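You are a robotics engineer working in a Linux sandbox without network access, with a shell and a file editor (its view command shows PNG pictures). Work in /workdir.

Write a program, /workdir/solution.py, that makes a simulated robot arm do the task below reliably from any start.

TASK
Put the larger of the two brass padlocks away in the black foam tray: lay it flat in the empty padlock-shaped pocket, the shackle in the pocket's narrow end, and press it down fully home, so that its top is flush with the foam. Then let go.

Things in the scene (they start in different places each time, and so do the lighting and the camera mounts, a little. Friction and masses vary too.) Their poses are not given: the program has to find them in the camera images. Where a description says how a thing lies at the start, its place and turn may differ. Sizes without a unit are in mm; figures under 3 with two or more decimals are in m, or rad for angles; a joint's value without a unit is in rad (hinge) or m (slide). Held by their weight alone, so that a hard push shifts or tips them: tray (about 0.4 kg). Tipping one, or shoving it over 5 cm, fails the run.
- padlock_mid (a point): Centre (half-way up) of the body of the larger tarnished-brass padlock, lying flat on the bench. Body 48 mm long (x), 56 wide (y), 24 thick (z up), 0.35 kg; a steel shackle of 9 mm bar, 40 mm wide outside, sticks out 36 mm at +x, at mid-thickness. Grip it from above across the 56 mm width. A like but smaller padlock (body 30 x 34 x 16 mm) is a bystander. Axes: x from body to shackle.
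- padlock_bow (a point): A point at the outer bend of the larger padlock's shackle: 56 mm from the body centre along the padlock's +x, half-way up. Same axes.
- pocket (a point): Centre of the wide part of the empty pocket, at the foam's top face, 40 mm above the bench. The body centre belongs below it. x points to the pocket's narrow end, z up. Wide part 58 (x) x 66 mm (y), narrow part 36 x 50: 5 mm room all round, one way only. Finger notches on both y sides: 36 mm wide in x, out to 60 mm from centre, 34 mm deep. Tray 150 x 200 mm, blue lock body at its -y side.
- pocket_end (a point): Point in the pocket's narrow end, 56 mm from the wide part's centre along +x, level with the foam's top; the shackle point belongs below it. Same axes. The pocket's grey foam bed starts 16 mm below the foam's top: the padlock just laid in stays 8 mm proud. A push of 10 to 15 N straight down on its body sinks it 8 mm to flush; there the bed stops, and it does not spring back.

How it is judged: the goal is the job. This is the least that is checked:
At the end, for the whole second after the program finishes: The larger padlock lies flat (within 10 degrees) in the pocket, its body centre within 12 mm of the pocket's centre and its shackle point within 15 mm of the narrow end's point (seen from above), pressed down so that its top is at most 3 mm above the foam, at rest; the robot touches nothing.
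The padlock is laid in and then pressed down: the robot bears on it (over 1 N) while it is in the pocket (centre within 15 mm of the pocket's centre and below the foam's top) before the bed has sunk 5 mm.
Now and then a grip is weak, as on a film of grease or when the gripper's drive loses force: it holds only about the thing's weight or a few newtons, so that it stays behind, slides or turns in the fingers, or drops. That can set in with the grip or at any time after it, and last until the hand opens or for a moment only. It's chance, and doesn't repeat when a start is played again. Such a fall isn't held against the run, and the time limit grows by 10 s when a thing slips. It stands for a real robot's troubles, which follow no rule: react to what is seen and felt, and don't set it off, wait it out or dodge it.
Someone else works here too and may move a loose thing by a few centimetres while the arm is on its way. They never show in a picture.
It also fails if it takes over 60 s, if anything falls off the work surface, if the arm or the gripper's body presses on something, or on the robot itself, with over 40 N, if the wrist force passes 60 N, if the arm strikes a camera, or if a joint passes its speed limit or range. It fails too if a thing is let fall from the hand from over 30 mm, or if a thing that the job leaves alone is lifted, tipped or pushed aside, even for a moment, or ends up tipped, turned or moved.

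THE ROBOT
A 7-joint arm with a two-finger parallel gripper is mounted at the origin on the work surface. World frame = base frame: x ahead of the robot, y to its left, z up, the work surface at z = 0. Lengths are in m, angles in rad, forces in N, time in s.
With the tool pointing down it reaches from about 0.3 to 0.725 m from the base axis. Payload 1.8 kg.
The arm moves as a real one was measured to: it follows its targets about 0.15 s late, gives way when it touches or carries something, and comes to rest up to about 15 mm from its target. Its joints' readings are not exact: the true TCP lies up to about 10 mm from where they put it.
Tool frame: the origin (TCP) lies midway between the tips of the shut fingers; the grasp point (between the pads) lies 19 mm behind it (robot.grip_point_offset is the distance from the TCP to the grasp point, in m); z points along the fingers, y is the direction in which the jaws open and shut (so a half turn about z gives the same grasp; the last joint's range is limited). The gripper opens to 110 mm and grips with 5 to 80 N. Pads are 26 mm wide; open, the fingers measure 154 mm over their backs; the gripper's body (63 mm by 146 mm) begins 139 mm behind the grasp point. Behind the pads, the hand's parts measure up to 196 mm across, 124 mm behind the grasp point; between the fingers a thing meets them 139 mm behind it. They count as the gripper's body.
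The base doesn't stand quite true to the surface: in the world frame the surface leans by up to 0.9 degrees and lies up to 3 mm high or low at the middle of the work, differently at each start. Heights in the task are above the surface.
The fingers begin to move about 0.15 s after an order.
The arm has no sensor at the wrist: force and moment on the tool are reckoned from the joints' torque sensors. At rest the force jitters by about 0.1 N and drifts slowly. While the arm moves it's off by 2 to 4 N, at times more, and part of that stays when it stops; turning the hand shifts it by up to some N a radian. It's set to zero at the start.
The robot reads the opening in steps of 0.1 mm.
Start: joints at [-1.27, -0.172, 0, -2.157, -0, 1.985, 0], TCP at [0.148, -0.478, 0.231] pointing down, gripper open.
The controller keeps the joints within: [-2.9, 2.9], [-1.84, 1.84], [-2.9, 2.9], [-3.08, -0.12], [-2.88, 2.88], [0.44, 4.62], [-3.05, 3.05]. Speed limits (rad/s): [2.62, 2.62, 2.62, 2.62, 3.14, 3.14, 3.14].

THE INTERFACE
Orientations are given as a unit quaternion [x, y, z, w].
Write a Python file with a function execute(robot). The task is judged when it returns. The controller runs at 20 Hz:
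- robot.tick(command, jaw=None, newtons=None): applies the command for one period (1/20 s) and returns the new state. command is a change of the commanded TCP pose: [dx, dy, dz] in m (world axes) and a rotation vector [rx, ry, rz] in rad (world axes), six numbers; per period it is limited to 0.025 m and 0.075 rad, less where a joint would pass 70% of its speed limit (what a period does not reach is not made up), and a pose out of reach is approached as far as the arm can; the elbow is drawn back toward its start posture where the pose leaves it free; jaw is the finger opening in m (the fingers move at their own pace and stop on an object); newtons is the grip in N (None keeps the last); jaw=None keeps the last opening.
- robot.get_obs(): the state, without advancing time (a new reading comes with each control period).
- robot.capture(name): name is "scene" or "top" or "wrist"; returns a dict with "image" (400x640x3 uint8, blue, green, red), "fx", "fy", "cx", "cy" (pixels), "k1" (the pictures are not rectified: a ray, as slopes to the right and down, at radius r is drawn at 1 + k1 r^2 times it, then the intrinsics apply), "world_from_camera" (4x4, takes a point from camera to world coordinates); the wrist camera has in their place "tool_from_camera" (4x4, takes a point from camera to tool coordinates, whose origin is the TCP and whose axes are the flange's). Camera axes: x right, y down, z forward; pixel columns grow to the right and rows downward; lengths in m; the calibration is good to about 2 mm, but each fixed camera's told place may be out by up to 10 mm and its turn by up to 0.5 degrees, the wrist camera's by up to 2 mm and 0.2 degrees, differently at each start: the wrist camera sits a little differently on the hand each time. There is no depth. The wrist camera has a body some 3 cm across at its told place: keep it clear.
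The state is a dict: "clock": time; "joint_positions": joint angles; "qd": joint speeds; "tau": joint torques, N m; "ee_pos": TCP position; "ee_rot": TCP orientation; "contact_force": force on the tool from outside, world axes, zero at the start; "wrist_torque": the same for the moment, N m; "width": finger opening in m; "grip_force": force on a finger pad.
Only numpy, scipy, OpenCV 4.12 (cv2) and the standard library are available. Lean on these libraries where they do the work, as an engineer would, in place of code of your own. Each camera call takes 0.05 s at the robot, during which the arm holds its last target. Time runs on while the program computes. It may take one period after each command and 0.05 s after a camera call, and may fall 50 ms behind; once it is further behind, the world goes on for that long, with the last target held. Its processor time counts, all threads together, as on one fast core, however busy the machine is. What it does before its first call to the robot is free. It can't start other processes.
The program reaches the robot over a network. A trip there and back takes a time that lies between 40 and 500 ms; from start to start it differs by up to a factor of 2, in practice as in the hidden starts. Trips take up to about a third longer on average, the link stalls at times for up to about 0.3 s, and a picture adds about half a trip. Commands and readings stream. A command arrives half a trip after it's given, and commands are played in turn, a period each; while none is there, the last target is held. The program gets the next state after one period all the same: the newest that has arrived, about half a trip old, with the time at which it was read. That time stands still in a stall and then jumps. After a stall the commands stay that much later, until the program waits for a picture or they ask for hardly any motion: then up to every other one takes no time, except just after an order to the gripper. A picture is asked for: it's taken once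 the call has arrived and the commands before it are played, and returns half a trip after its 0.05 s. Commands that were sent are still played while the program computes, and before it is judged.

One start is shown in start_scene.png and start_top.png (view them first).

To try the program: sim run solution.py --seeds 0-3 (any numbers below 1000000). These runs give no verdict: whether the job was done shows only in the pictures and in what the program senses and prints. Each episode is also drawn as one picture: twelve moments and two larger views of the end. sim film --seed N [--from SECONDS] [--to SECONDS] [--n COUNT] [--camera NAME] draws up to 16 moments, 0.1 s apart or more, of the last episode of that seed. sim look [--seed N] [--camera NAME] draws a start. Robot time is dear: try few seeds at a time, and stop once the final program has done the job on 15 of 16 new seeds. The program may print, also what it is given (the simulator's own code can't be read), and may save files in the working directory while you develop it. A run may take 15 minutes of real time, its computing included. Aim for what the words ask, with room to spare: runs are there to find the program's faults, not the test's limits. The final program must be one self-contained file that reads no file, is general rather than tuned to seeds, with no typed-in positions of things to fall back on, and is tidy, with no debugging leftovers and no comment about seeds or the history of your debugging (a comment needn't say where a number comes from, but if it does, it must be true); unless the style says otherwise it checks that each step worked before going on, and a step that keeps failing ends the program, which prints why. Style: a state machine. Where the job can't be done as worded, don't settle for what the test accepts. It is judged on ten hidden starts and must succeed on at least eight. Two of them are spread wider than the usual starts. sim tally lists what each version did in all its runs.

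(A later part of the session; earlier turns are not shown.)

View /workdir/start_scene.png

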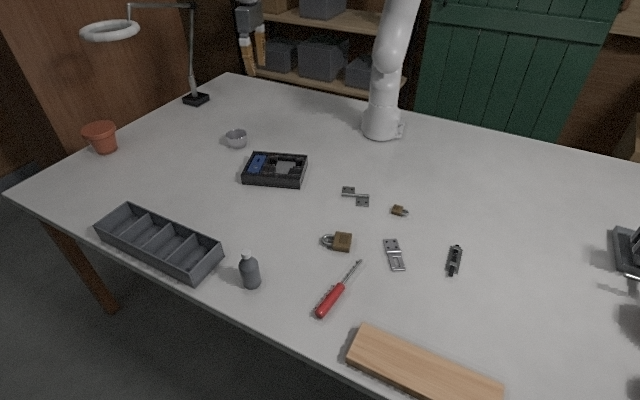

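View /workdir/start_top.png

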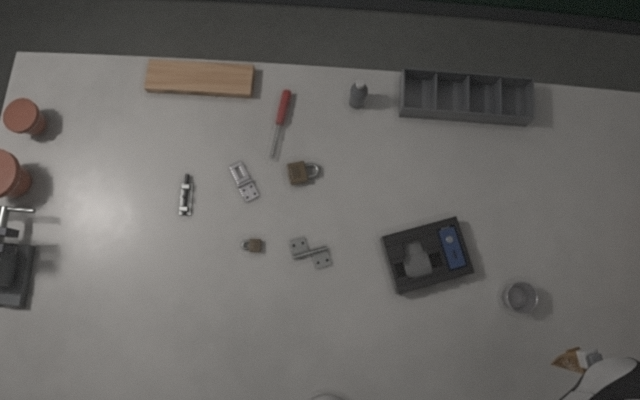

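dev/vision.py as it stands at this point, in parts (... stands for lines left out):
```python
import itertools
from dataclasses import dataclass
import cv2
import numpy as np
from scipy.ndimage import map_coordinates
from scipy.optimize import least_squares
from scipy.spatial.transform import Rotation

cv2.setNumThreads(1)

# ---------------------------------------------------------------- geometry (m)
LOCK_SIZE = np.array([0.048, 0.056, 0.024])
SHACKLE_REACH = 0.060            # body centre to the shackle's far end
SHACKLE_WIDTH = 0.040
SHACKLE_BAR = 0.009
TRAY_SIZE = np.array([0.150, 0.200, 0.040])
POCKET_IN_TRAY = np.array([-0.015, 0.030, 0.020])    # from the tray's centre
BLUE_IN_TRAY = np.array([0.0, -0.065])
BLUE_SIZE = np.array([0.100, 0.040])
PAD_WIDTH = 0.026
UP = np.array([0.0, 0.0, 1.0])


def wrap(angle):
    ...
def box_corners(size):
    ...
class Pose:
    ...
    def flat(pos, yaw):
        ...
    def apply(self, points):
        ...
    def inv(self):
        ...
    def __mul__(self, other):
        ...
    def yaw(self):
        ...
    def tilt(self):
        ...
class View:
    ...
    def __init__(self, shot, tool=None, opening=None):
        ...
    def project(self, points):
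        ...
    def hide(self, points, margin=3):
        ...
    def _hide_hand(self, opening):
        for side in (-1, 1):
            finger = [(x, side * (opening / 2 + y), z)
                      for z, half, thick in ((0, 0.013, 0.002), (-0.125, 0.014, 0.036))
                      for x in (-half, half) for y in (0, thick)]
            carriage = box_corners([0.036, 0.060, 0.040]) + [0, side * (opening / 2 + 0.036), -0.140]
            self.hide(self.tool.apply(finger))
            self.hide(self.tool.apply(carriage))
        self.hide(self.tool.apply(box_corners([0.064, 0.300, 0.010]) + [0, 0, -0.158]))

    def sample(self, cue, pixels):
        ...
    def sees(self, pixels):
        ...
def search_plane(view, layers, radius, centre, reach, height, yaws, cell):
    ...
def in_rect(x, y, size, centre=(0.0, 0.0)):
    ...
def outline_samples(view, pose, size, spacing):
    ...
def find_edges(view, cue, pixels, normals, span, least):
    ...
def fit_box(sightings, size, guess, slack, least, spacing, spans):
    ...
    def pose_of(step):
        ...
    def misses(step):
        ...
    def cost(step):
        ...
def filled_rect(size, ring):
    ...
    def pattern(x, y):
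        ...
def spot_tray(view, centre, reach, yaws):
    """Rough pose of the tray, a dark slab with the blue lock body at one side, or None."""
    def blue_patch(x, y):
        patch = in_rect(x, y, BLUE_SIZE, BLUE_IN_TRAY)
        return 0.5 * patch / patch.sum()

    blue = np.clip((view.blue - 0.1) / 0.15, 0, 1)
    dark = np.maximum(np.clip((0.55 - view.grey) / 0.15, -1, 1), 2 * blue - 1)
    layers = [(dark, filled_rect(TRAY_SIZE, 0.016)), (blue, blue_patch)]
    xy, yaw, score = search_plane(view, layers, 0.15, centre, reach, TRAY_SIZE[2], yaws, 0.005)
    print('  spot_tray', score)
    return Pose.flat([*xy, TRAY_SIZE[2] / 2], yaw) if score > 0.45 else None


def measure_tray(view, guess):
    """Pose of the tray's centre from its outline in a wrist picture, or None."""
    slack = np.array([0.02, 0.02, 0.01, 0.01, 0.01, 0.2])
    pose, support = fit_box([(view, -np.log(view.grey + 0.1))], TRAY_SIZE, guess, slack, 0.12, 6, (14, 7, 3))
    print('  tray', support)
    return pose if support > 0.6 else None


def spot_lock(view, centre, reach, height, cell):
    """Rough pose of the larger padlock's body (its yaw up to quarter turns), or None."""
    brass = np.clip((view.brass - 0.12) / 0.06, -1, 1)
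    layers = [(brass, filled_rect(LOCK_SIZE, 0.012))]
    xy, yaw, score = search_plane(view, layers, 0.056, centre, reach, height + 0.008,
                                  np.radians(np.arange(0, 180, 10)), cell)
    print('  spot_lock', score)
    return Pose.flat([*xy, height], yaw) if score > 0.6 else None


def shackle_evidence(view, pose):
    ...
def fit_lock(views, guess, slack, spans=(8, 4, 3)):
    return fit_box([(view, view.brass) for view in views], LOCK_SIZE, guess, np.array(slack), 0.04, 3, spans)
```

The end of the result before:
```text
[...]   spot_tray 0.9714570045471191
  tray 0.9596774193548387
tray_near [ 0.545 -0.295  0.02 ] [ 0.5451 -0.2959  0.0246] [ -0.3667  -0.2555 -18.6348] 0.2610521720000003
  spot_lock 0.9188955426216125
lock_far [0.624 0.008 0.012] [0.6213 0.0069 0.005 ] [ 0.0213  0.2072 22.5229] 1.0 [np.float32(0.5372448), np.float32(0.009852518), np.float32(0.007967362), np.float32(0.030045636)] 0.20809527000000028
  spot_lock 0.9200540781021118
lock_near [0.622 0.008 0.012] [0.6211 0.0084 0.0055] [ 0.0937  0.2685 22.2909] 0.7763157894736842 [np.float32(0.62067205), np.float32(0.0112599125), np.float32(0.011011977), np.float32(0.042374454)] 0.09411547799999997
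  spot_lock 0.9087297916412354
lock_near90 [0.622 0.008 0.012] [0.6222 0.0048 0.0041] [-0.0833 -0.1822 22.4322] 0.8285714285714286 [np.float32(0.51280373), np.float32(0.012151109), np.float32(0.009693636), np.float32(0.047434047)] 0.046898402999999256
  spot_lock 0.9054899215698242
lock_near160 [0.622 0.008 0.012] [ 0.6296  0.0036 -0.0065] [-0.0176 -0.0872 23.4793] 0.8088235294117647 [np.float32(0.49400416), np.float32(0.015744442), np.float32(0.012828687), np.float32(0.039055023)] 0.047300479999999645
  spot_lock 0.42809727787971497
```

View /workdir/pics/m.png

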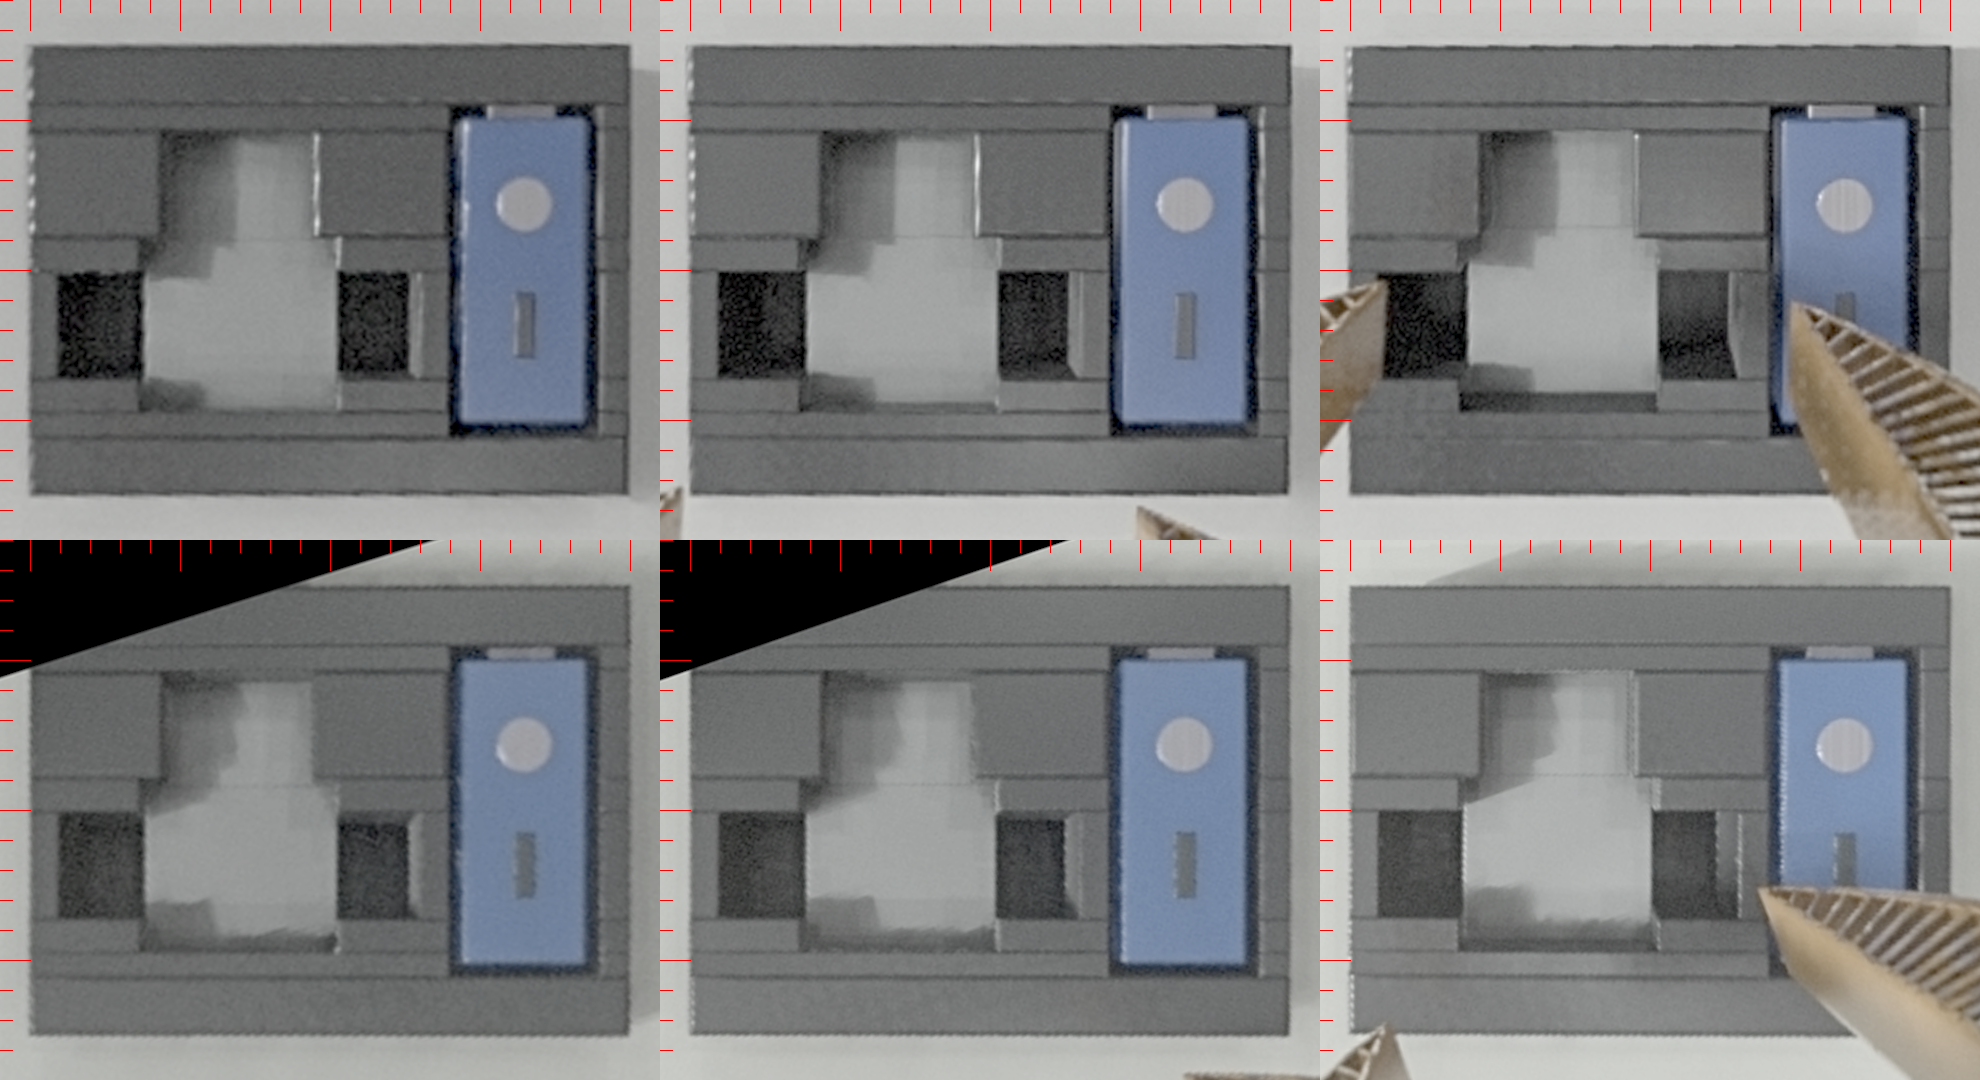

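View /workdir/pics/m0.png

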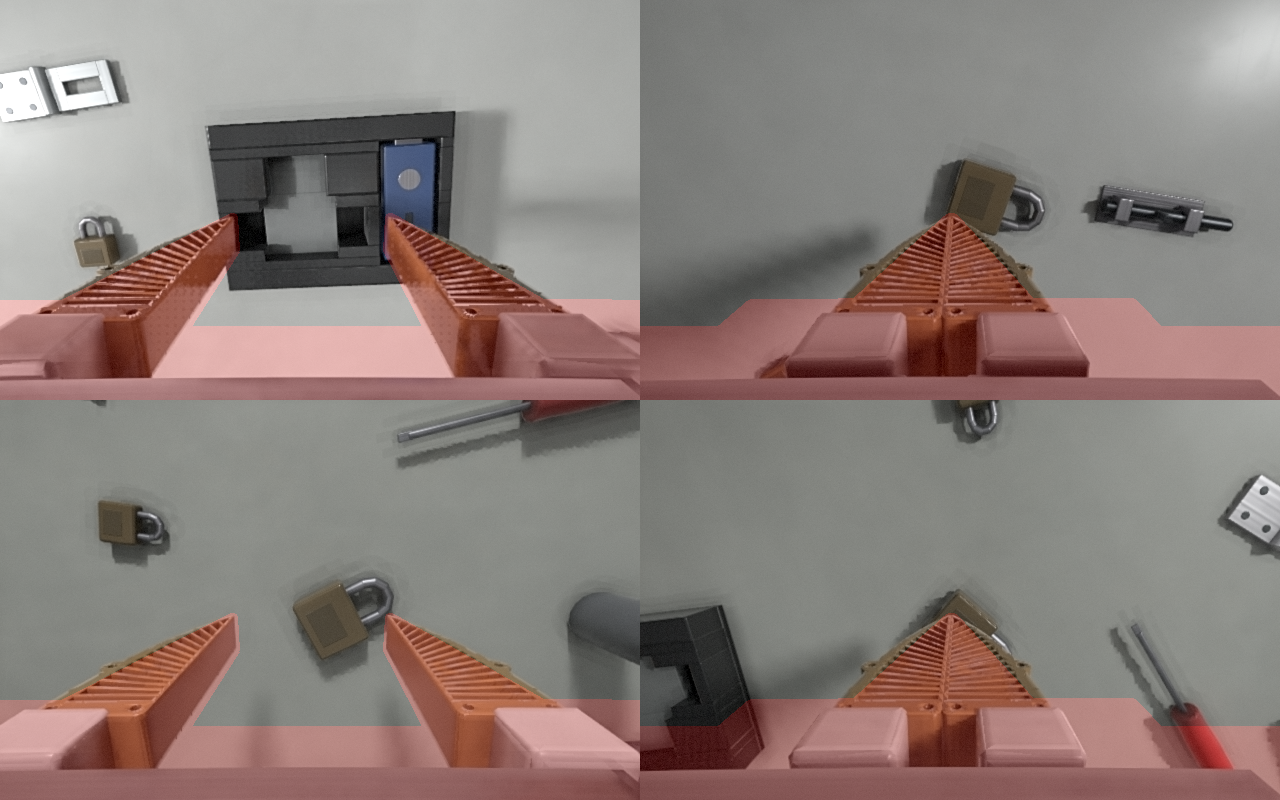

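```bash
cd /workdir; cat > dev/t2.py <<'E'
import sys,pickle,glob,time; sys.path.insert(0,'dev')
from vision import *
np.set_printoptions(precision=4,suppress=True,linewidth=200)
def wv(c): o=c['obs']; return View(c,Pose(o['ee_pos'],Rotation.from_quat(o['ee_rot'])),o['width'])
rows=[]
for f in sorted(glob.glob('data/p1*')):
    d=pickle.load(open(f,'rb')); top=View(d['top'])
    lk=spot_lock(top,(0.5,0),(0.3,0.6),0.012,0.004); a=[];b=[];vs=[]
    for c in d['caps'][3:7]:
        v=wv(c); vs.append(v); g=spot_lock(v,lk.pos,0.08,0.012,0.002); p,s=fit_lock([v],g,[.01,.01,.01,.01,.01,.3])
        u=v.project(p.pos[None])[0].astype(int)-48
        pts,n=outline_samples(v,p,LOCK_SIZE,3); px=v.project(p.apply(pts)); e,_,fo=find_edges(v,v.brass,px,n,3,0.04)
        for im,l in ((c['image']*1.6,a),(cv2.cvtColor(v.brass*400+60,cv2.COLOR_GRAY2BGR),b)):
            o=cv2.resize(np.clip(im[u[1]:u[1]+96,u[0]:u[0]+96],0,255).astype(np.uint8),None,fx=5,fy=5,interpolation=cv2.INTER_CUBIC)
            for q in px: cv2.circle(o,tuple(((q-u+.5)*5).astype(int)),1,(0,255,0),-1)
            for q in e[fo]: cv2.circle(o,tuple(((q-u+.5)*5).astype(int)),1,(0,0,255),-1)
            l.append(o)
    rows+=[np.hstack(a),np.hstack(b)]
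    for ii in ((0,1),(1,2),(1,3),(2,3),(0,2),(0,1,2,3)):
        p,s=fit_lock([vs[i] for i in ii],g,[.01,.01,.01,.01,.01,.3]); print(ii,p.pos,s)
cv2.imwrite('pics/m.png',np.vstack(rows))
E
python3 dev/t2.py | grep -v spot
```

View /workdir/pics/m.png

```text
(0, 1) [ 0.3819  0.3328 -0.0038] 0.6377952755905512
(1, 2) [0.3856 0.3301 0.0068] 0.6533333333333333
(1, 3) [0.3865 0.3308 0.0073] 0.6148648648648649
(2, 3) [0.3857 0.3299 0.0072] 0.6381578947368421
(0, 2) [0.3854 0.3296 0.0052] 0.6518518518518519
(0, 1, 2, 3) [0.3863 0.3306 0.007 ] 0.6713780918727915
(0, 1) [0.6199 0.0075 0.0002] 0.6917293233082706
(1, 2) [0.6221 0.008  0.0105] 0.7333333333333333
(1, 3) [0.623  0.0083 0.0107] 0.5570469798657718
(2, 3) [0.6225 0.0067 0.0088] 0.6551724137931034
(0, 2) [0.6221 0.0067 0.0082] 0.8731343283582089
(0, 1, 2, 3) [0.6223 0.0072 0.0095] 0.6289752650176679
```

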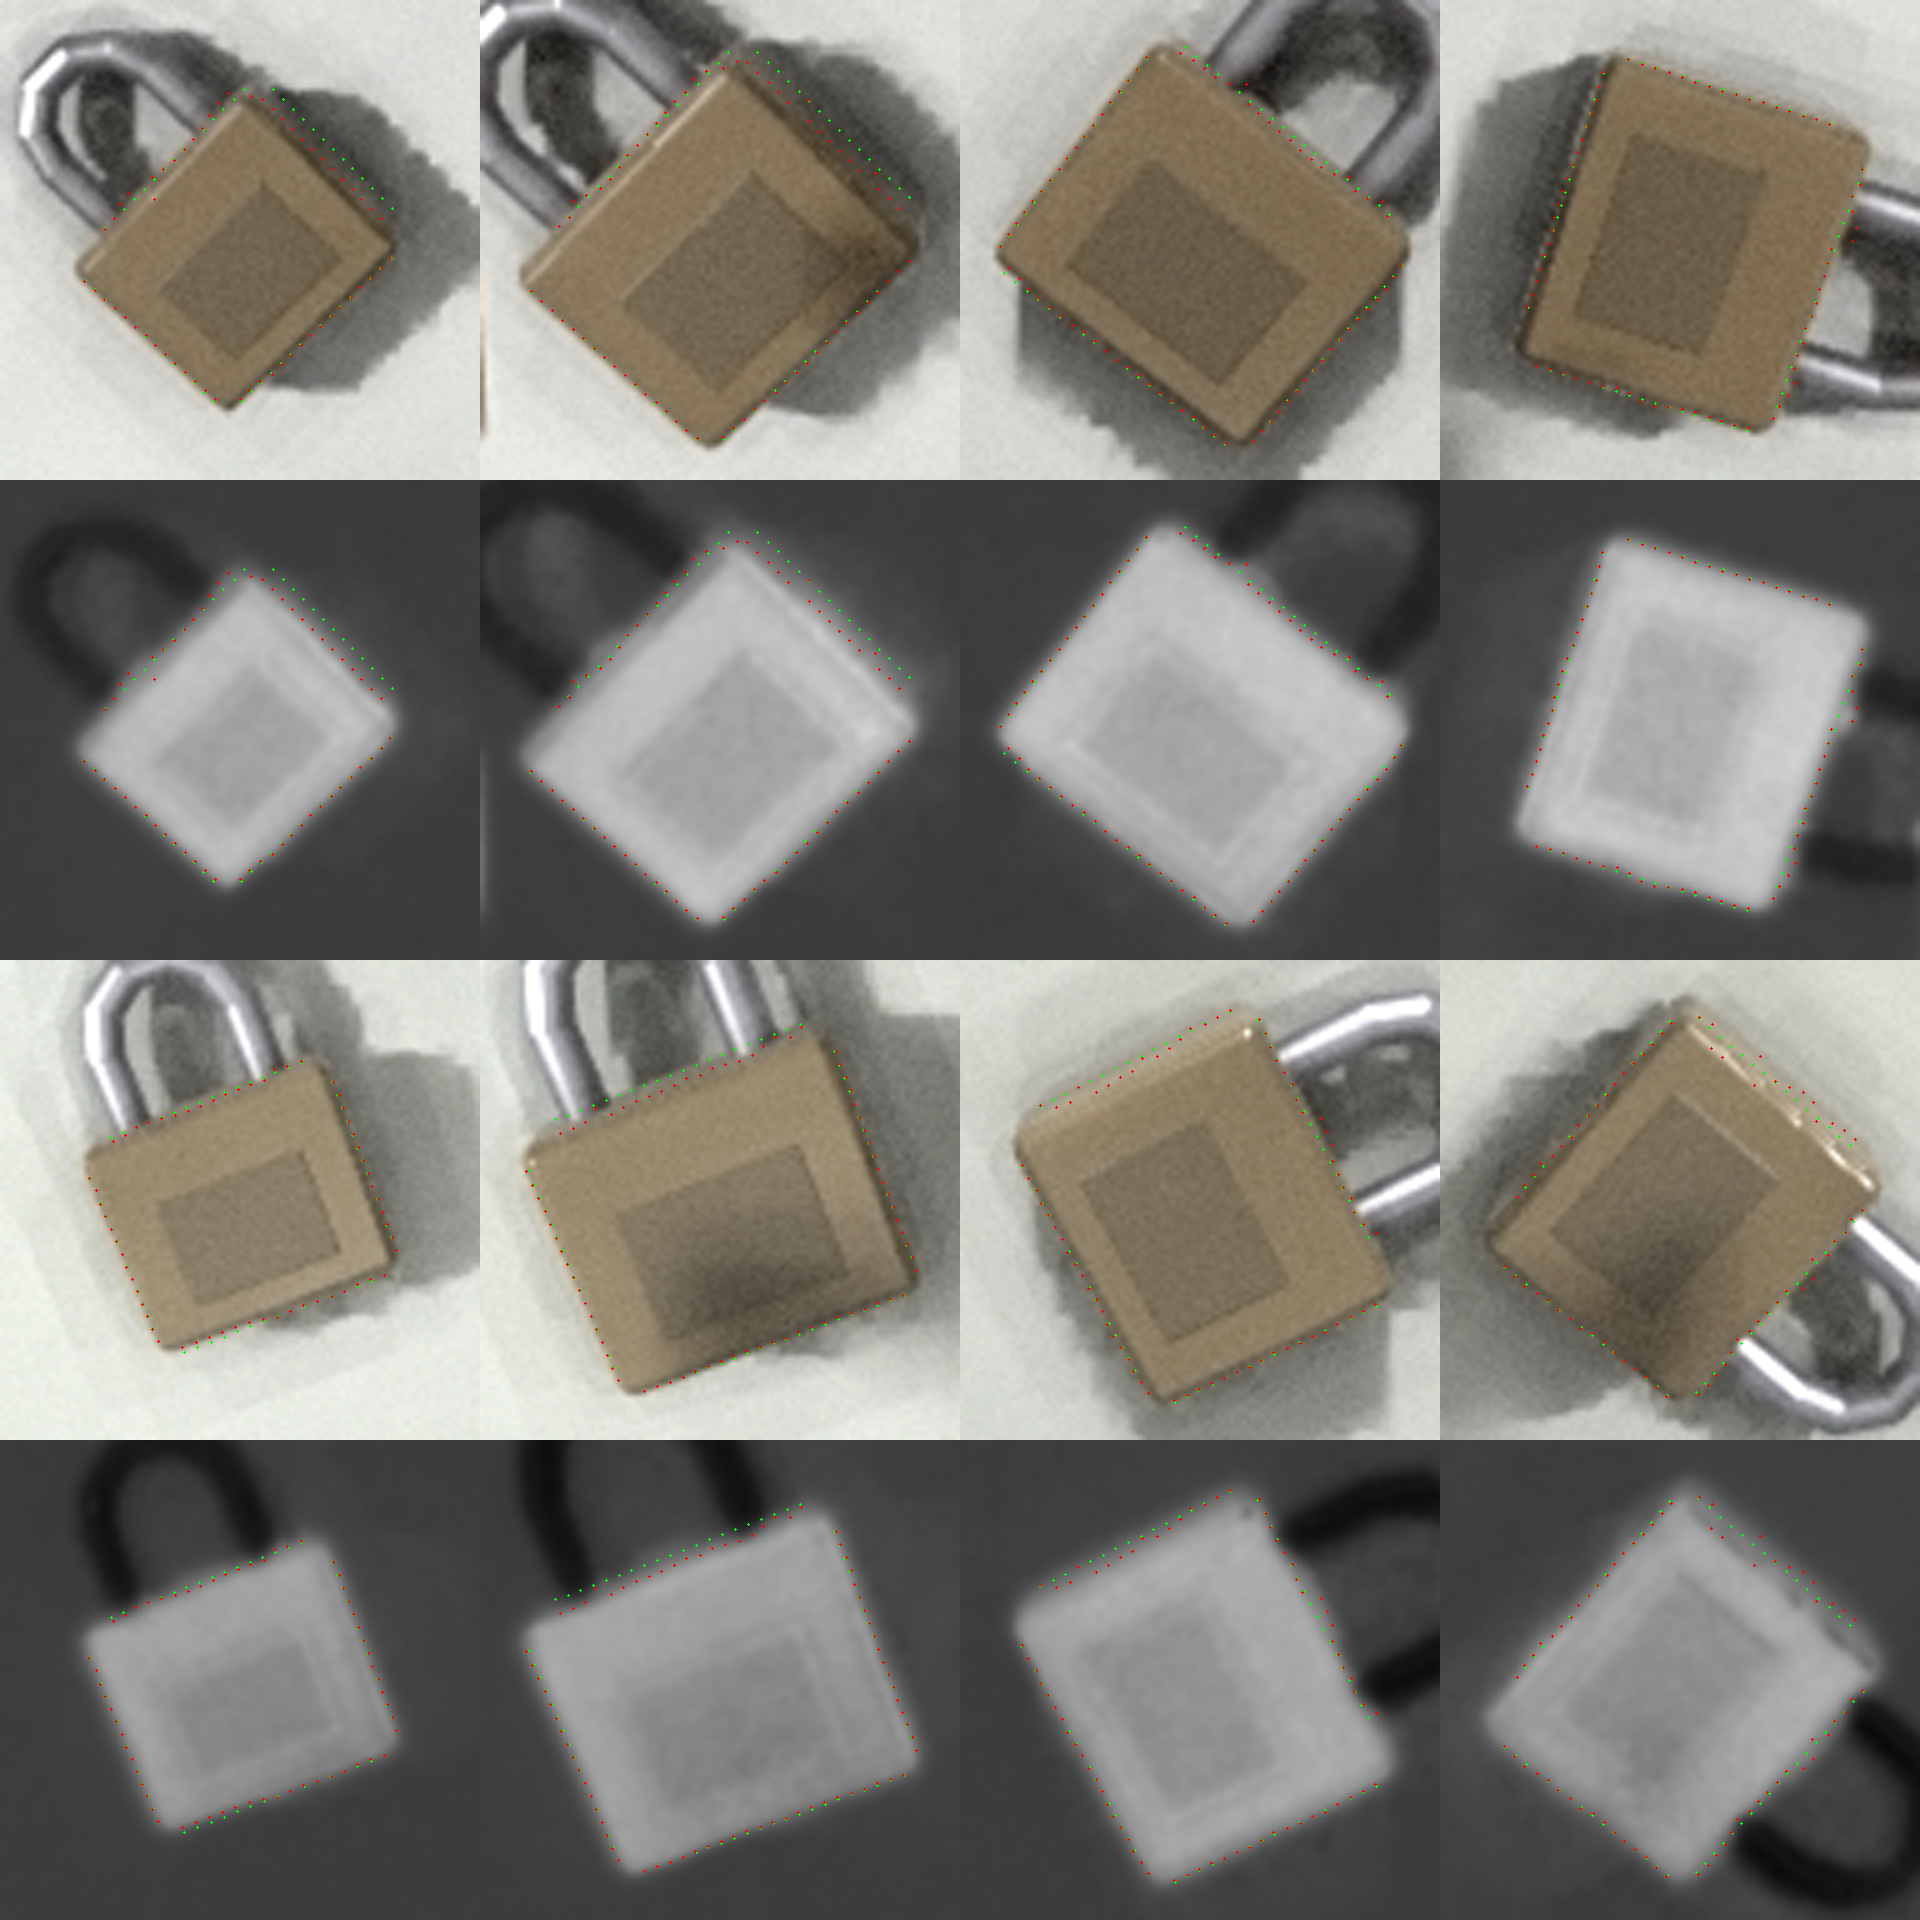

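```bash
cd /workdir; cat > dev/t3.py <<'E'
import sys,pickle,glob,time; sys.path.insert(0,'dev')
from vision import *
np.set_printoptions(precision=1,suppress=True,linewidth=200)
def wv(c): o=c['obs']; return View(c,Pose(o['ee_pos'],Rotation.from_quat(o['ee_rot'])),o['width'])
for f in sorted(glob.glob('data/p1*')):
    d=pickle.load(open(f,'rb')); top=View(d['top'])
    lk=spot_lock(top,(0.5,0),(0.3,0.6),0.012,0.004); vs=[wv(c) for c in d['caps'][3:7]]
    g=spot_lock(vs[1],lk.pos,0.08,0.012,0.002)
    for sz in ((48,56,18),(48,56,15),(47.5,55.5,18),(47.5,55.5,15),(47,55,18)):
      r=[fit_box([(vs[i],vs[i].brass) for i in ii],np.array(sz)*1e-3,g,np.array([.01,.01,.01,.01,.01,.3]),.04,3,(8,4,3)) for ii in ((0,),(1,),(2,),(3,),(0,2),(1,2),(1,3),(0,1,2,3))]
      print(sz,np.array([p.pos[2]*1e3 for p,s in r]),np.array([s*100 for p,s in r]))
E
python3 dev/t3.py | grep -v spot
```

```text
(48, 56, 18) [-3.9 -4.8  6.9  1.3  8.1  9.9 10.3 10.1] [76.8 72.5 96.1 93.2 69.3 66.  67.1 68.5]
(48, 56, 15) [-1.2 -1.6  8.7  3.9  9.6 11.3 11.7 11.5] [78.9 77.1 97.4 93.2 70.8 68.9 67.1 69. ]
(47.5, 55.5, 18) [-3.   1.2  9.4  3.9  9.4 10.7 10.9 10.8] [76.8 66.7 96.1 93.2 76.5 70.7 68.9 73.2]
(47.5, 55.5, 15) [ 1.5  0.2 11.2  6.4 11.  12.2 12.4 12.3] [76.8 82.9 97.4 93.2 76.6 74.7 70.3 72. ]
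(47, 55, 18) [-2.  -4.6 11.8  6.4 12.9 11.5 11.6 11.6] [80.4 73.5 96.1 93.2 72.6 78.5 71.9 72.9]
(48, 56, 18) [ 8.9  8.1  9.1  0.2 11.3 13.6 13.9 12.5] [100.   78.7  84.9  76.8  91.   78.   59.6  71.5]
(48, 56, 15) [10.9  9.  12.   2.4 12.8 15.  15.5 14.5] [100.   96.   89.   76.8  92.5  83.4  72.2  75.1]
(47.5, 55.5, 18) [11.9 10.5 11.7  2.6 12.2 14.5 14.9 13.8] [100.   84.   83.6  76.8  91.   79.3  72.7  75.6]
(47.5, 55.5, 15) [13.9 11.4 14.6  5.6 13.8 15.9 16.3 15.8] [100.   98.7  86.3  76.8  94.   84.8  74.8  81.8]
(47, 55, 18) [14.9 12.7 14.3  5.  13.2 15.4 15.7 14.9] [100.   86.7  83.6  76.8  92.5  83.9  75.   81.5]
```

```bash
cd /workdir; python3 - <<'E'
s=open('dev/vision.py').read()
s=s.replace("np.array([-0.015, 0.030, 0.020])    # from the tray's centre","np.array([-0.018, 0.030, 0.020])    # from the tray's centre")
s=s.replace("BLUE_IN_TRAY =","BED_DEPTH = 0.016\nBED_TRAVEL = 0.008\nBLUE_IN_TRAY =")
s=s.replace("SHACKLE_REACH = 0.060","LOCK_OUTLINE = np.array([0.0475, 0.0555, 0.017])     # the box that its rounded body looks like\nSHACKLE_REACH = 0.060")
s=s.replace("for view in views], LOCK_SIZE,","for view in views], LOCK_OUTLINE,")
s=s.replace("((0, 0.013, 0.002), (-0.125, 0.014, 0.036))","((0, 0.013, 0.002), (-0.080, 0.014, 0.031), (-0.125, 0.014, 0.038))")
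s=s.replace("[0.036, 0.060, 0.040]","[0.030, 0.060, 0.040]").replace("box_corners([0.064, 0.300, 0.010]) + [0, 0, -0.158]","box_corners([0.054, 0.300, 0.002]) + [0, 0, -0.160]")
s=s.replace("    print('  spot_tray', score)\n","").replace("    print('  tray', support)\n","").replace("    print('  spot_lock', score)\n","")
open('dev/vision.py','w').write(s)
E
cat > dev/control.py <<'E'


# ---------------------------------------------------------------------- motion
PERIOD = 0.05
WRIST_RANGE = 2.92               # hand's yaw from the arm's heading that the last joint allows
REACH = (0.32, 0.71)
HAND_DOWN = Rotation.from_euler("x", np.pi)
ALL_AXES = np.ones(6)
SIDEWAYS = np.array([1.0, 1, 0, 1, 1, 1])


def heading(pos):
    return np.arctan2(pos[1], pos[0])


def stance(pos, yaw, lean=(0.0, 0.0)):
    """A hand pose as [x, y, z, lean about x, lean about y, yaw], its yaw within the wrist's range."""
    twist = np.clip(wrap(yaw - heading(pos)), -WRIST_RANGE, WRIST_RANGE)
    return np.r_[pos, lean, heading(pos) + twist]


def hand_rotation(values):
    return Rotation.from_rotvec([values[3], values[4], 0]) * Rotation.from_euler("z", values[5]) * HAND_DOWN


class Dropped(Exception):
    """The jaws have lost the padlock."""


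class Arm:
    """Streams hand poses, trimming out the arm's sag and friction despite the link's delay."""

    def __init__(self, robot):
        self.robot = robot
        self.state = robot.get_obs()
        self.goal = stance(self.tool.pos, self.tool.yaw)
        self.trim = np.zeros(6)
        self.sent = [self.goal.copy()]
        self.forces = [self.state["contact_force"]]
        self.trips = []
        self.fresh = True
        self.holding = False

    @property
    def tool(self):
        return Pose(np.array(self.state["ee_pos"]), Rotation.from_quat(self.state["ee_rot"]))

    @property
    def lag(self):
        """Periods from giving a command to seeing its effect."""
        return int(np.ceil((0.2 + np.median(self.trips)) / PERIOD))

    @property
    def force(self):
        return np.mean(self.forces[-3:], axis=0)

    def error(self):
        return np.r_[self.goal[:3] - self.tool.pos, (hand_rotation(self.goal) * self.tool.rot.inv()).as_rotvec()]

    def step(self, trim_axes=None, jaw=None, newtons=None):
        if trim_axes is not None and self.fresh:
            on_its_way = self.goal + self.trim - self.sent[max(-len(self.sent), -1 - self.lag)]
            self.trim += 0.2 * trim_axes * (self.error() - on_its_way)
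            self.trim = np.clip(self.trim, [-0.03] * 3 + [-0.06] * 3, [0.03] * 3 + [0.06] * 3)
        target, last = self.goal + self.trim, self.sent[-1]
        turn = (hand_rotation(target) * hand_rotation(last).inv()).as_rotvec()
        clock = self.state["clock"]
        self.state = self.robot.tick(np.r_[target[:3] - last[:3], turn], jaw=jaw, newtons=newtons)
        self.fresh = self.state["clock"] > clock
        self.sent.append(target)
        self.forces.append(self.state["contact_force"])
        if self.holding and self.state["width"] < 0.040:
            self.holding = False
            raise Dropped

    def wait(self, periods, trim_axes=None):
        for _ in range(periods):
            self.step(trim_axes)

    def move(self, *route, speed=0.35, accel=0.8):
        """Glide through the stances; each leg starts before the one before it has quite ended."""
        start, legs, begin = self.goal.copy(), [], 0.0
        for here, there in zip((start, *route), route):
            way = there - here
            length, turn = np.linalg.norm(way[:3]), np.linalg.norm(way[3:])
            seconds = max(1.5 * length / speed, np.sqrt(6 * length / accel), 1.5 * turn / 1.35, np.sqrt(1.2 * turn), 0.2)
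            if legs:
                begin += legs[-1][2] - 0.3 * min(seconds, legs[-1][2])
            legs.append((way, begin, seconds))
        for now in PERIOD * np.arange(1, np.ceil((begin + seconds) / PERIOD) + 1):
            shares = [np.clip((now - since) / span, 0, 1) for _, since, span in legs]
            self.goal = start + sum(leg[0] * s * s * (3 - 2 * s) for leg, s in zip(legs, shares))
            self.step()

    def settle(self, tolerance=None, seconds=2.0):
        """Come to rest; given a tolerance, trim until the hand is that near its goal."""
        self.wait(self.lag + 2)
        recent = []
        for _ in range(int(seconds / PERIOD)):
            self.step(None if tolerance is None else ALL_AXES)
            if self.fresh:
                recent.append(self.tool.pos)
            error = self.error()
            still = len(recent) >= 3 and np.linalg.norm(recent[-1] - recent[-3]) < 0.0006
            near = tolerance is None or (np.linalg.norm(error[:2]) < tolerance and abs(error[2]) < 2 * tolerance
                                         and np.linalg.norm(error[3:]) < 12 * tolerance)
            if still and near:
                break

    def lower(self, height, speed, limit):
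        """Sink until the hand is at the height or pushes with the limit force; True if it met something."""
        rest = np.mean(self.forces[-6:], axis=0)[2]
        while self.goal[2] > height - 0.02:
            on_its_way = self.sent[-1][2] - self.sent[-1 - self.lag][2]
            if self.force[2] - rest > limit:
                return True
            if self.tool.pos[2] < height + 0.001:
                break
            if self.fresh and self.tool.pos[2] + on_its_way > height:
                self.goal[2] -= min(speed * PERIOD, self.tool.pos[2] + on_its_way - height)
            self.step(SIDEWAYS)
        return self.goal[2] <= height - 0.02

    def ease(self, lift=0.0):
        """Stop pushing: aim at the height that the hand has reached, plus the lift."""
        self.goal[2] = self.sent[-1][2] - self.trim[2]
        goal = self.goal.copy()
        goal[2] = self.tool.pos[2] + lift
        self.move(goal)

    def set_jaws(self, opening, newtons=None, wait=True):
        self.step(jaw=opening, newtons=newtons)
        if not wait:
            return
        self.wait(self.lag)
        widths = []
        for _ in range(40):
            self.step()
            if self.fresh:
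                widths.append(self.state["width"])
            if len(widths) >= 4 and np.ptp(widths[-4:]) < 0.0005:
                break

    def look(self, camera="wrist"):
        before = self.state["clock"]
        shot = self.robot.capture(camera)
        self.state = self.robot.get_obs()
        self.trips.append(np.clip((self.state["clock"] - before - PERIOD) / 1.5, 0.04, 0.6))
        self.sent += [self.sent[-1]] * 3
        return View(shot, self.tool, self.state["width"]) if camera == "wrist" else View(shot)
E
cat > dev/task0.py <<'E'

def show(tag,p,*a): print(tag,(p.pos*1e3).round(1),np.degrees(p.rot.as_euler('xyz')).round(1),*a)
def orient(view,pose):
    ev=[shackle_evidence(view,pose*Pose.flat([0,0,0],k*np.pi/2)) or 0 for k in range(4)]
    print('  ev',np.round(ev,2)); return pose*Pose.flat([0,0,0],np.argmax(ev)*np.pi/2)
def execute(robot):
    arm=Arm(robot); arm.wait(6); top=arm.look('top')
    def note(t): print('%.1f'%arm.state['clock'],t,(arm.error()*1e3).round(1),arm.force.round(1),'z %.1f'%(arm.tool.pos[2]*1e3),arm.lag)
    tray=spot_tray(top,(0.5,0),(0.3,0.6),np.radians(np.arange(0,360,6))); lock=spot_lock(top,(0.5,0),(0.3,0.6),0.012,0.004)
    FL=[.01,.01,.01,.01,.01,.3]
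    lock,s=fit_lock([top],lock,[.01,.01,.001,.01,.01,.3],(3,2)); lock=orient(top,lock); show('top',lock,s)
    arm.move(stance(lock.apply([-0.07,0,0.11]),lock.yaw)); arm.settle(); note('survey'); v1=arm.look()
    lock,s=fit_lock([v1],spot_lock(v1,lock.pos,0.08,0.012,0.0025),FL); lock=orient(v1,lock); show('v1',lock,s)
    arm.move(stance(lock.apply([0,0,0.035]),lock.yaw)); arm.set_jaws(0.076,wait=False); arm.settle(0.002); note('hover'); v2=arm.look()
    l2,s=fit_lock([v2],spot_lock(v2,lock.pos,0.06,0.012,0.0025),FL); l2=orient(v2,l2); show('v2',l2,s)
    lock,s=fit_lock([v1,v2],l2,FL); show('v12',lock,s)
    arm.move(stance(lock.apply([0,0,0.03]),lock.yaw)); arm.settle(0.0015); note('hover2')
    arm.lower(lock.pos[2]-0.002,0.04,8); note('low')
    print(arm.lower(lock.pos[2]-0.03,0.012,8)); note('touch'); arm.wait(8); note('touch'); arm.ease(0.004); arm.settle(0.002); note('eased'); arm.look()
    arm.set_jaws(0.0,50); note('shut %.4f %.1f'%(arm.state['width'],arm.state['grip_force'])); arm.look()
    held=arm.tool.inv()*lock; show('held',held)
    g=arm.goal.copy(); g[2]+=0.06; arm.move(g); arm.settle(); note('lift'); arm.look()
    pocket=tray*Pose.flat(POCKET_IN_TRAY,0)
    arm.move(stance(pocket.apply([0,0,0.035]),pocket.yaw)); arm.settle(); note('carry'); v=arm.look()
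    def hide(v): v.hide((v.tool*held).apply(box_corners([0.088,0.06,0.026])+[0.018,0,0]))
    hide(v); tray=measure_tray(v,spot_tray(v,tray.pos,0.07,tray.yaw+np.radians(np.arange(-20,21,4)))); show('tray',tray)
    pocket=tray*Pose.flat(POCKET_IN_TRAY,0)
    arm.move(stance(pocket.apply([0,0,0.018]),pocket.yaw)); arm.settle(0.0012); note('aim'); v=arm.look(); hide(v)
    tray=measure_tray(v,tray); show('tray',tray); pocket=tray*Pose.flat(POCKET_IN_TRAY,0)
    arm.move(stance(pocket.apply([0,0,0.016]),pocket.yaw)); arm.settle(0.0012); note('aim2')
    print(arm.lower(pocket.pos[2]-0.02,0.02,7)); note('laid'); arm.ease(); arm.look(); arm.set_jaws(0.07); note('open')
    arm.move(stance(pocket.apply([0,0,0.03]),pocket.yaw)); arm.settle(); arm.look(); arm.set_jaws(0.0,20)
    arm.settle(0.002); note('prepress')
    print(arm.lower(pocket.pos[2]-0.02,0.02,24)); note('pressed'); arm.wait(10); note('pressed')
    arm.move(stance(pocket.apply([0,0,0.03]),pocket.yaw)); arm.set_jaws(0.1); arm.look()
    arm.move(stance(pocket.apply([-0.07,0,0.03]),pocket.yaw)); arm.settle(); arm.look()
E
cat > dev/rec.py <<'E'

_execute = execute
class _Rec:
    def __init__(s,r): s.r=r; s.log=[]; s.caps=[]; s.grip_point_offset=r.grip_point_offset; s.cum=np.zeros(3); s.hook=None
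    def get_obs(s): return s.r.get_obs()
    def tick(s,c,jaw=None,newtons=None):
        if s.hook: jaw,newtons=s.hook(s,jaw,newtons)
        o=s.r.tick(c,jaw=jaw,newtons=newtons); s.cum=s.cum+c[:3]; s.log.append((s.cum,jaw,o)); return o
    def capture(s,n):
        c=s.r.capture(n); s.caps.append(dict(c,obs=s.r.get_obs(),name=n)); return c
def execute(robot):
    import pickle,time,traceback
    np.set_printoptions(suppress=True,linewidth=200)
    r=_Rec(robot); r.hook=globals().get('HOOK')
    try: _execute(r)
    except Exception: print(traceback.format_exc())
    f='/workdir/data/r_%d.pkl'%(time.time()*100%1e9); print(f)
    pickle.dump(dict(log=r.log,caps=r.caps),open(f,'wb'))
E
sed -i 's/self.trips = \[\]/self.trips = [0.2]/' dev/control.py
cat dev/vision.py dev/control.py dev/task0.py dev/rec.py > dev/run0.py; sim run dev/run0.py --seeds 4-6
```

```text
seed 4: ran (36.7 s, 0.07 s of it while the program computed)
  peaks (forces smoothed over 0.04 s; joint_speed as a share of its limit): {'wrist_N': 31.84, 'joint_speed': 0.22}
  printed:
      ev [0.23 0.01 0.   0.05]
    top [608.7  13.6  12. ] [-0.  -0.  22.1] 1.0
    3.9 survey [ 4.1 -2.4  1.3 -8.9 -4.2 18.3] [4.5 1.7 0.3] z 120.7 8
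      ev [0.6  0.01 0.01 0.04]
    v1 [622.8   9.   13.6] [-0.  -0.  22.8] 0.8591549295774648
    6.6 hover [  0.2   1.    0.9   3.5  -1.5 -11.3] [4.1 0.8 0.2] z 47.7 8
      ev [0.48 0.02 0.01 0.04]
    v2 [621.5   8.2  12.3] [ 0.1  0.  22.5] 0.7468354430379747
    v12 [622.6   8.7  14.7] [ 0.1  0.2 22.6] 0.8104575163398693
    8.1 hover2 [ 0.5  1.3 -1.9  5.8 -3.8  2.7] [ 6.1  1.8 -0.6] z 46.6 8
    9.8 low [ 0.1  0.1 -2.1  1.5 -0.4 10.2] [ 6.4 -0.3  1. ] z 13.7 8
    True
    11.5 touch [  0.   -0.1 -13.3   1.    1.5   0.8] [2.5 1.7 9.7] z 4.5 8
    11.9 touch [  0.1  -0.  -13.1   0.8   1.6   0.8] [ 2.7  1.8 12.5] z 4.3 8
    12.9 eased [-0.6 -0.1  2.8 -1.2  3.6 -0. ] [4.6 1.3 1.7] z 5.5 8
    13.8 shut 0.0538 50.0 [-0.9 -0.1  2.5 -1.   4.2 -0.6] [5.3 2.2 0.6] z 5.8 8
    held [-0.9 -0.3 -8.9] [-179.8   -0.5    0. ]
    15.5 lift [-7.6  0.6  2.7  1.5 28.7  0.1] [ 6.   0.5 -4.3] z 65.6 8
    17.8 carry [ -1.9   0.2   6.   -4.6  -4.5 -36.1] [ 4.  -0.6 -3.7] z 69.0 8
    tray [ 545.6 -295.6   24.9] [ -0.2  -0.2 -18.7]
    20.3 aim [-0.1 -1.2 -0.2 -3.3  4.4  0.1] [ 3.2  0.3 -3.7] z 63.0 8
    tray [ 545.4 -296.4   24.2] [ -0.4  -0.4 -18.6]
    21.4 aim2 [ 0.3 -0.8  0.1 -3.  -0.8  0.1] [ 2.6 -0.  -2.5] z 59.8 8
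    True
    23.5 laid [ -2.7   1.5 -10.7   1.9   1.2   0.4] [ 1.4 -0.2  4.9] z 31.3 8
    24.7 open [-3.1  1.5 -0.1  1.5  3.1  0.4] [ 2.4 -0.4  0.8] z 31.4 8
    28.3 prepress [-1.   0.2 -0.5  4.1 10.4 -0.4] [ 5.  -1.5 -1. ] z 74.4 8
    True
    31.2 pressed [ -0.9   0.4 -29.7  -0.6  -2.9   0.7] [-3.2  3.6 24.2] z 44.7 8
    31.8 pressed [ -0.8   0.3 -29.4  -0.1  -1.5   0.8] [-4.8  3.4 30.6] z 44.4 8
    /workdir/data/r_921723403.pkl
seed 5: ran (41.08 s, 0.12 s of it while the program computed)
  peaks (forces smoothed over 0.04 s; joint_speed as a share of its limit): {'wrist_N': 32.81, 'joint_speed': 0.26}
  printed:
      ev [0.17 0.01 0.03 0.01]
    top [538.1 198.7  12. ] [-0.  -0.  44.2] 1.0
    4.5 survey [ 5.7 -0.9  0.3 -6.3 -7.9 19.7] [-0.7 -4.9  1.3] z 121.7 9
      ev [0.53 0.01 0.02 0.01]
    v1 [548.  199.2  11. ] [ 0.  -0.  49.1] 0.8260869565217391
    7.3 hover [  0.6   1.2   1.    4.1  -4.4 -13.3] [-1.4 -5.2 -0.8] z 45.0 9
      ev [0.65 0.02 0.01 0.02]
    v2 [547.3 198.6  12.7] [-0.  -0.  49.4] 0.95
    v12 [547.7 199.   13.9] [ 0.   0.2 49.1] 0.8874172185430463
    9.1 hover2 [-0.8  0.8 -0.5  6.2 -1.1  5.4] [-0.2 -4.5  0.1] z 44.4 9
    11.2 low [-0.2 -0.1 -4.  -0.1  0.8  1.5] [ 0.6 -4.4  1.4] z 12.9 9
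    True
    13.0 touch [ -0.1  -0.2 -15.3  -0.    0.7   0.3] [-2.6 -5.3  9.7] z 3.2 9
    13.4 touch [ -0.1  -0.1 -15.   -0.4   1.2   0.3] [-2.9 -6.2 13.2] z 2.9 9
    14.5 eased [-1.1 -0.4  2.1 -2.1  4.  -0.3] [-0.3 -4.5 -0.1] z 4.8 9
    15.6 shut 0.0537 50.0 [-1.6 -0.8  1.2 -3.4  5.7  0.3] [-0.4 -4.4 -2.9] z 5.7 9
    held [-1.7 -0.7 -8.3] [-179.8   -0.6   -0. ]
    17.4 lift [-7.1 -1.8  1.5 -7.3 27.8  0.9] [ 0.9 -2.9 -4.6] z 65.4 9
    20.1 carry [ -0.8  -1.7   1.9  -1.3  20.6 -35.7] [-0.7 -3.3 -3.8] z 73.1 9
    tray [ 566.2 -178.6   17.9] [ 0.3 -0.6 -9.5]
    22.7 aim [ 0.1 -1.2 -0.  -5.1  3.4 -9.1] [-1.4 -1.2 -3.9] z 55.9 9
    tray [ 565.9 -179.4   17.8] [-0.  -0.9 -9.5]
    24.7 aim2 [  0.7  -0.4  -0.6  -3.   -0.5 -13.8] [-1.2 -3.3 -4.1] z 54.1 9
    True
    26.8 laid [ -2.4   0.9 -11.5  -0.1  -0.9   0.6] [-1.8 -1.6  3.7] z 25.2 9
    28.2 open [-3.4  1.1 -0.1  1.3  2.8  0. ] [-1.  -1.9  0.8] z 25.3 9
    32.1 prepress [-1.   0.  -0.5  1.5  8.6 -0.3] [ 0.5 -3.5  0.9] z 68.0 9
    True
    35.3 pressed [ -2.5   0.9 -33.1   2.1   3.4   0.6] [-6.3 -0.6 25.2] z 37.5 9
    35.8 pressed [ -2.8   0.9 -32.6   2.6   5.4   0.7] [-7.6  0.4 33.2] z 37.1 9
    /workdir/data/r_921723657.pkl
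seed 6: ran (39.27 s, 0.17 s of it while the program computed)
  peaks (forces smoothed over 0.04 s; joint_speed as a share of its limit): {'wrist_N': 29.36, 'joint_speed': 0.47}
  printed:
      ev [0.01 0.01 0.09 0.  ]
    top [565.1 179.4  12. ] [  0.    0.  -61.1] 1.0
    5.3 survey [ -4.8   0.4   4.9   0.4  18.  -15. ] [-2.8  0.1  0.2] z 117.0 8
      ev [0.01 0.01 0.5  0.01]
    v1 [575.4 179.6  14.3] [ -0.   -0.  -61.4] 1.0
    7.8 hover [ 1.5  1.2  0.1  4.9 -4.2  1.3] [-1.5  0.6 -0. ] z 49.1 8
      ev [0.01 0.02 0.6  0.02]
    v2 [573.4 180.   14.2] [ -0.    0.  -60.7] 0.725
    v12 [574.1 179.1  16.6] [ -0.    0.2 -61. ] 0.7254901960784313
    9.0 hover2 [-0.3  0.2 -1.7  2.7 -3.4  0.3] [-2.2  0.4  0.8] z 48.3 8
    10.9 low [-0.1 -0.1 -2.3 -0.1 -0.2 -0.1] [-2.9  0.4  2.3] z 15.5 8
    True
    12.8 touch [  0.   -0.1 -13.9  -0.4   0.8  -0.1] [-3.5 -1.5 10.7] z 4.3 8
    13.2 touch [  0.1  -0.1 -13.8  -0.6   1.2  -0. ] [-3.8 -1.2 13.4] z 4.1 8
    14.2 eased [-0.5 -0.3  3.  -1.2  2.7  0.1] [-1.9 -0.8  1.4] z 5.1 8
    15.2 shut 0.0538 50.0 [-0.9 -0.2  2.5 -1.2  4.2  0.1] [-1.9  0.2 -1.8] z 5.6 8
    held [ -0.4   0.9 -11. ] [179.7  -0.3  -0. ]
    16.9 lift [-7.5 -1.4  2.7 -5.8 28.8  0.8] [ 0.4 -0.7 -4. ] z 65.5 8
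    19.5 carry [  0.6  -2.3   4.1  -9.7 -18.    2.8] [-3.5 -1.2 -2.5] z 70.9 8
    tray [ 487.9 -139.9   12.1] [-0.  -0.4 -5.4]
    22.8 aim [-1.  -1.2 -0.5 -4.6  5.7  1.5] [-6.5  0.4 -4.6] z 50.5 8
    tray [ 487.6 -139.4   13.1] [-0.  -0.6 -5.3]
    24.9 aim2 [-0.7 -0.8 -0.2 -3.8  2.5 -0.5] [-4.8 -1.4 -3.3] z 49.0 8
    True
    26.5 laid [ -2.2   0.9 -12.8   0.5  -0.7  -4.6] [-5.4 -0.6  3.6] z 29.6 8
    27.8 open [-3.1  1.   0.2  1.4  3.4 -5.3] [-4.2 -0.1  1.3] z 29.4 8
    31.4 prepress [-2.   0.1  0.3  0.1  8.8 -5. ] [-3.9 -1.2  0.7] z 62.5 8
    True
    33.8 pressed [ -0.2   0.1 -28.8   0.4  -1.8   0.5] [-10.8   1.1  25. ] z 43.7 8
    34.3 pressed [ -1.7   0.4 -28.5   1.9   4.8   0.9] [-9.6  1.8 29.8] z 43.4 8
    /workdir/data/r_921723360.pkl
seed 4 drawn, picture: /workdir/pics/film_6_4.png
seed 5 drawn, picture: /workdir/pics/film_6_5.png
seed 6 drawn, picture: /workdir/pics/film_6_6.png
3 run
```

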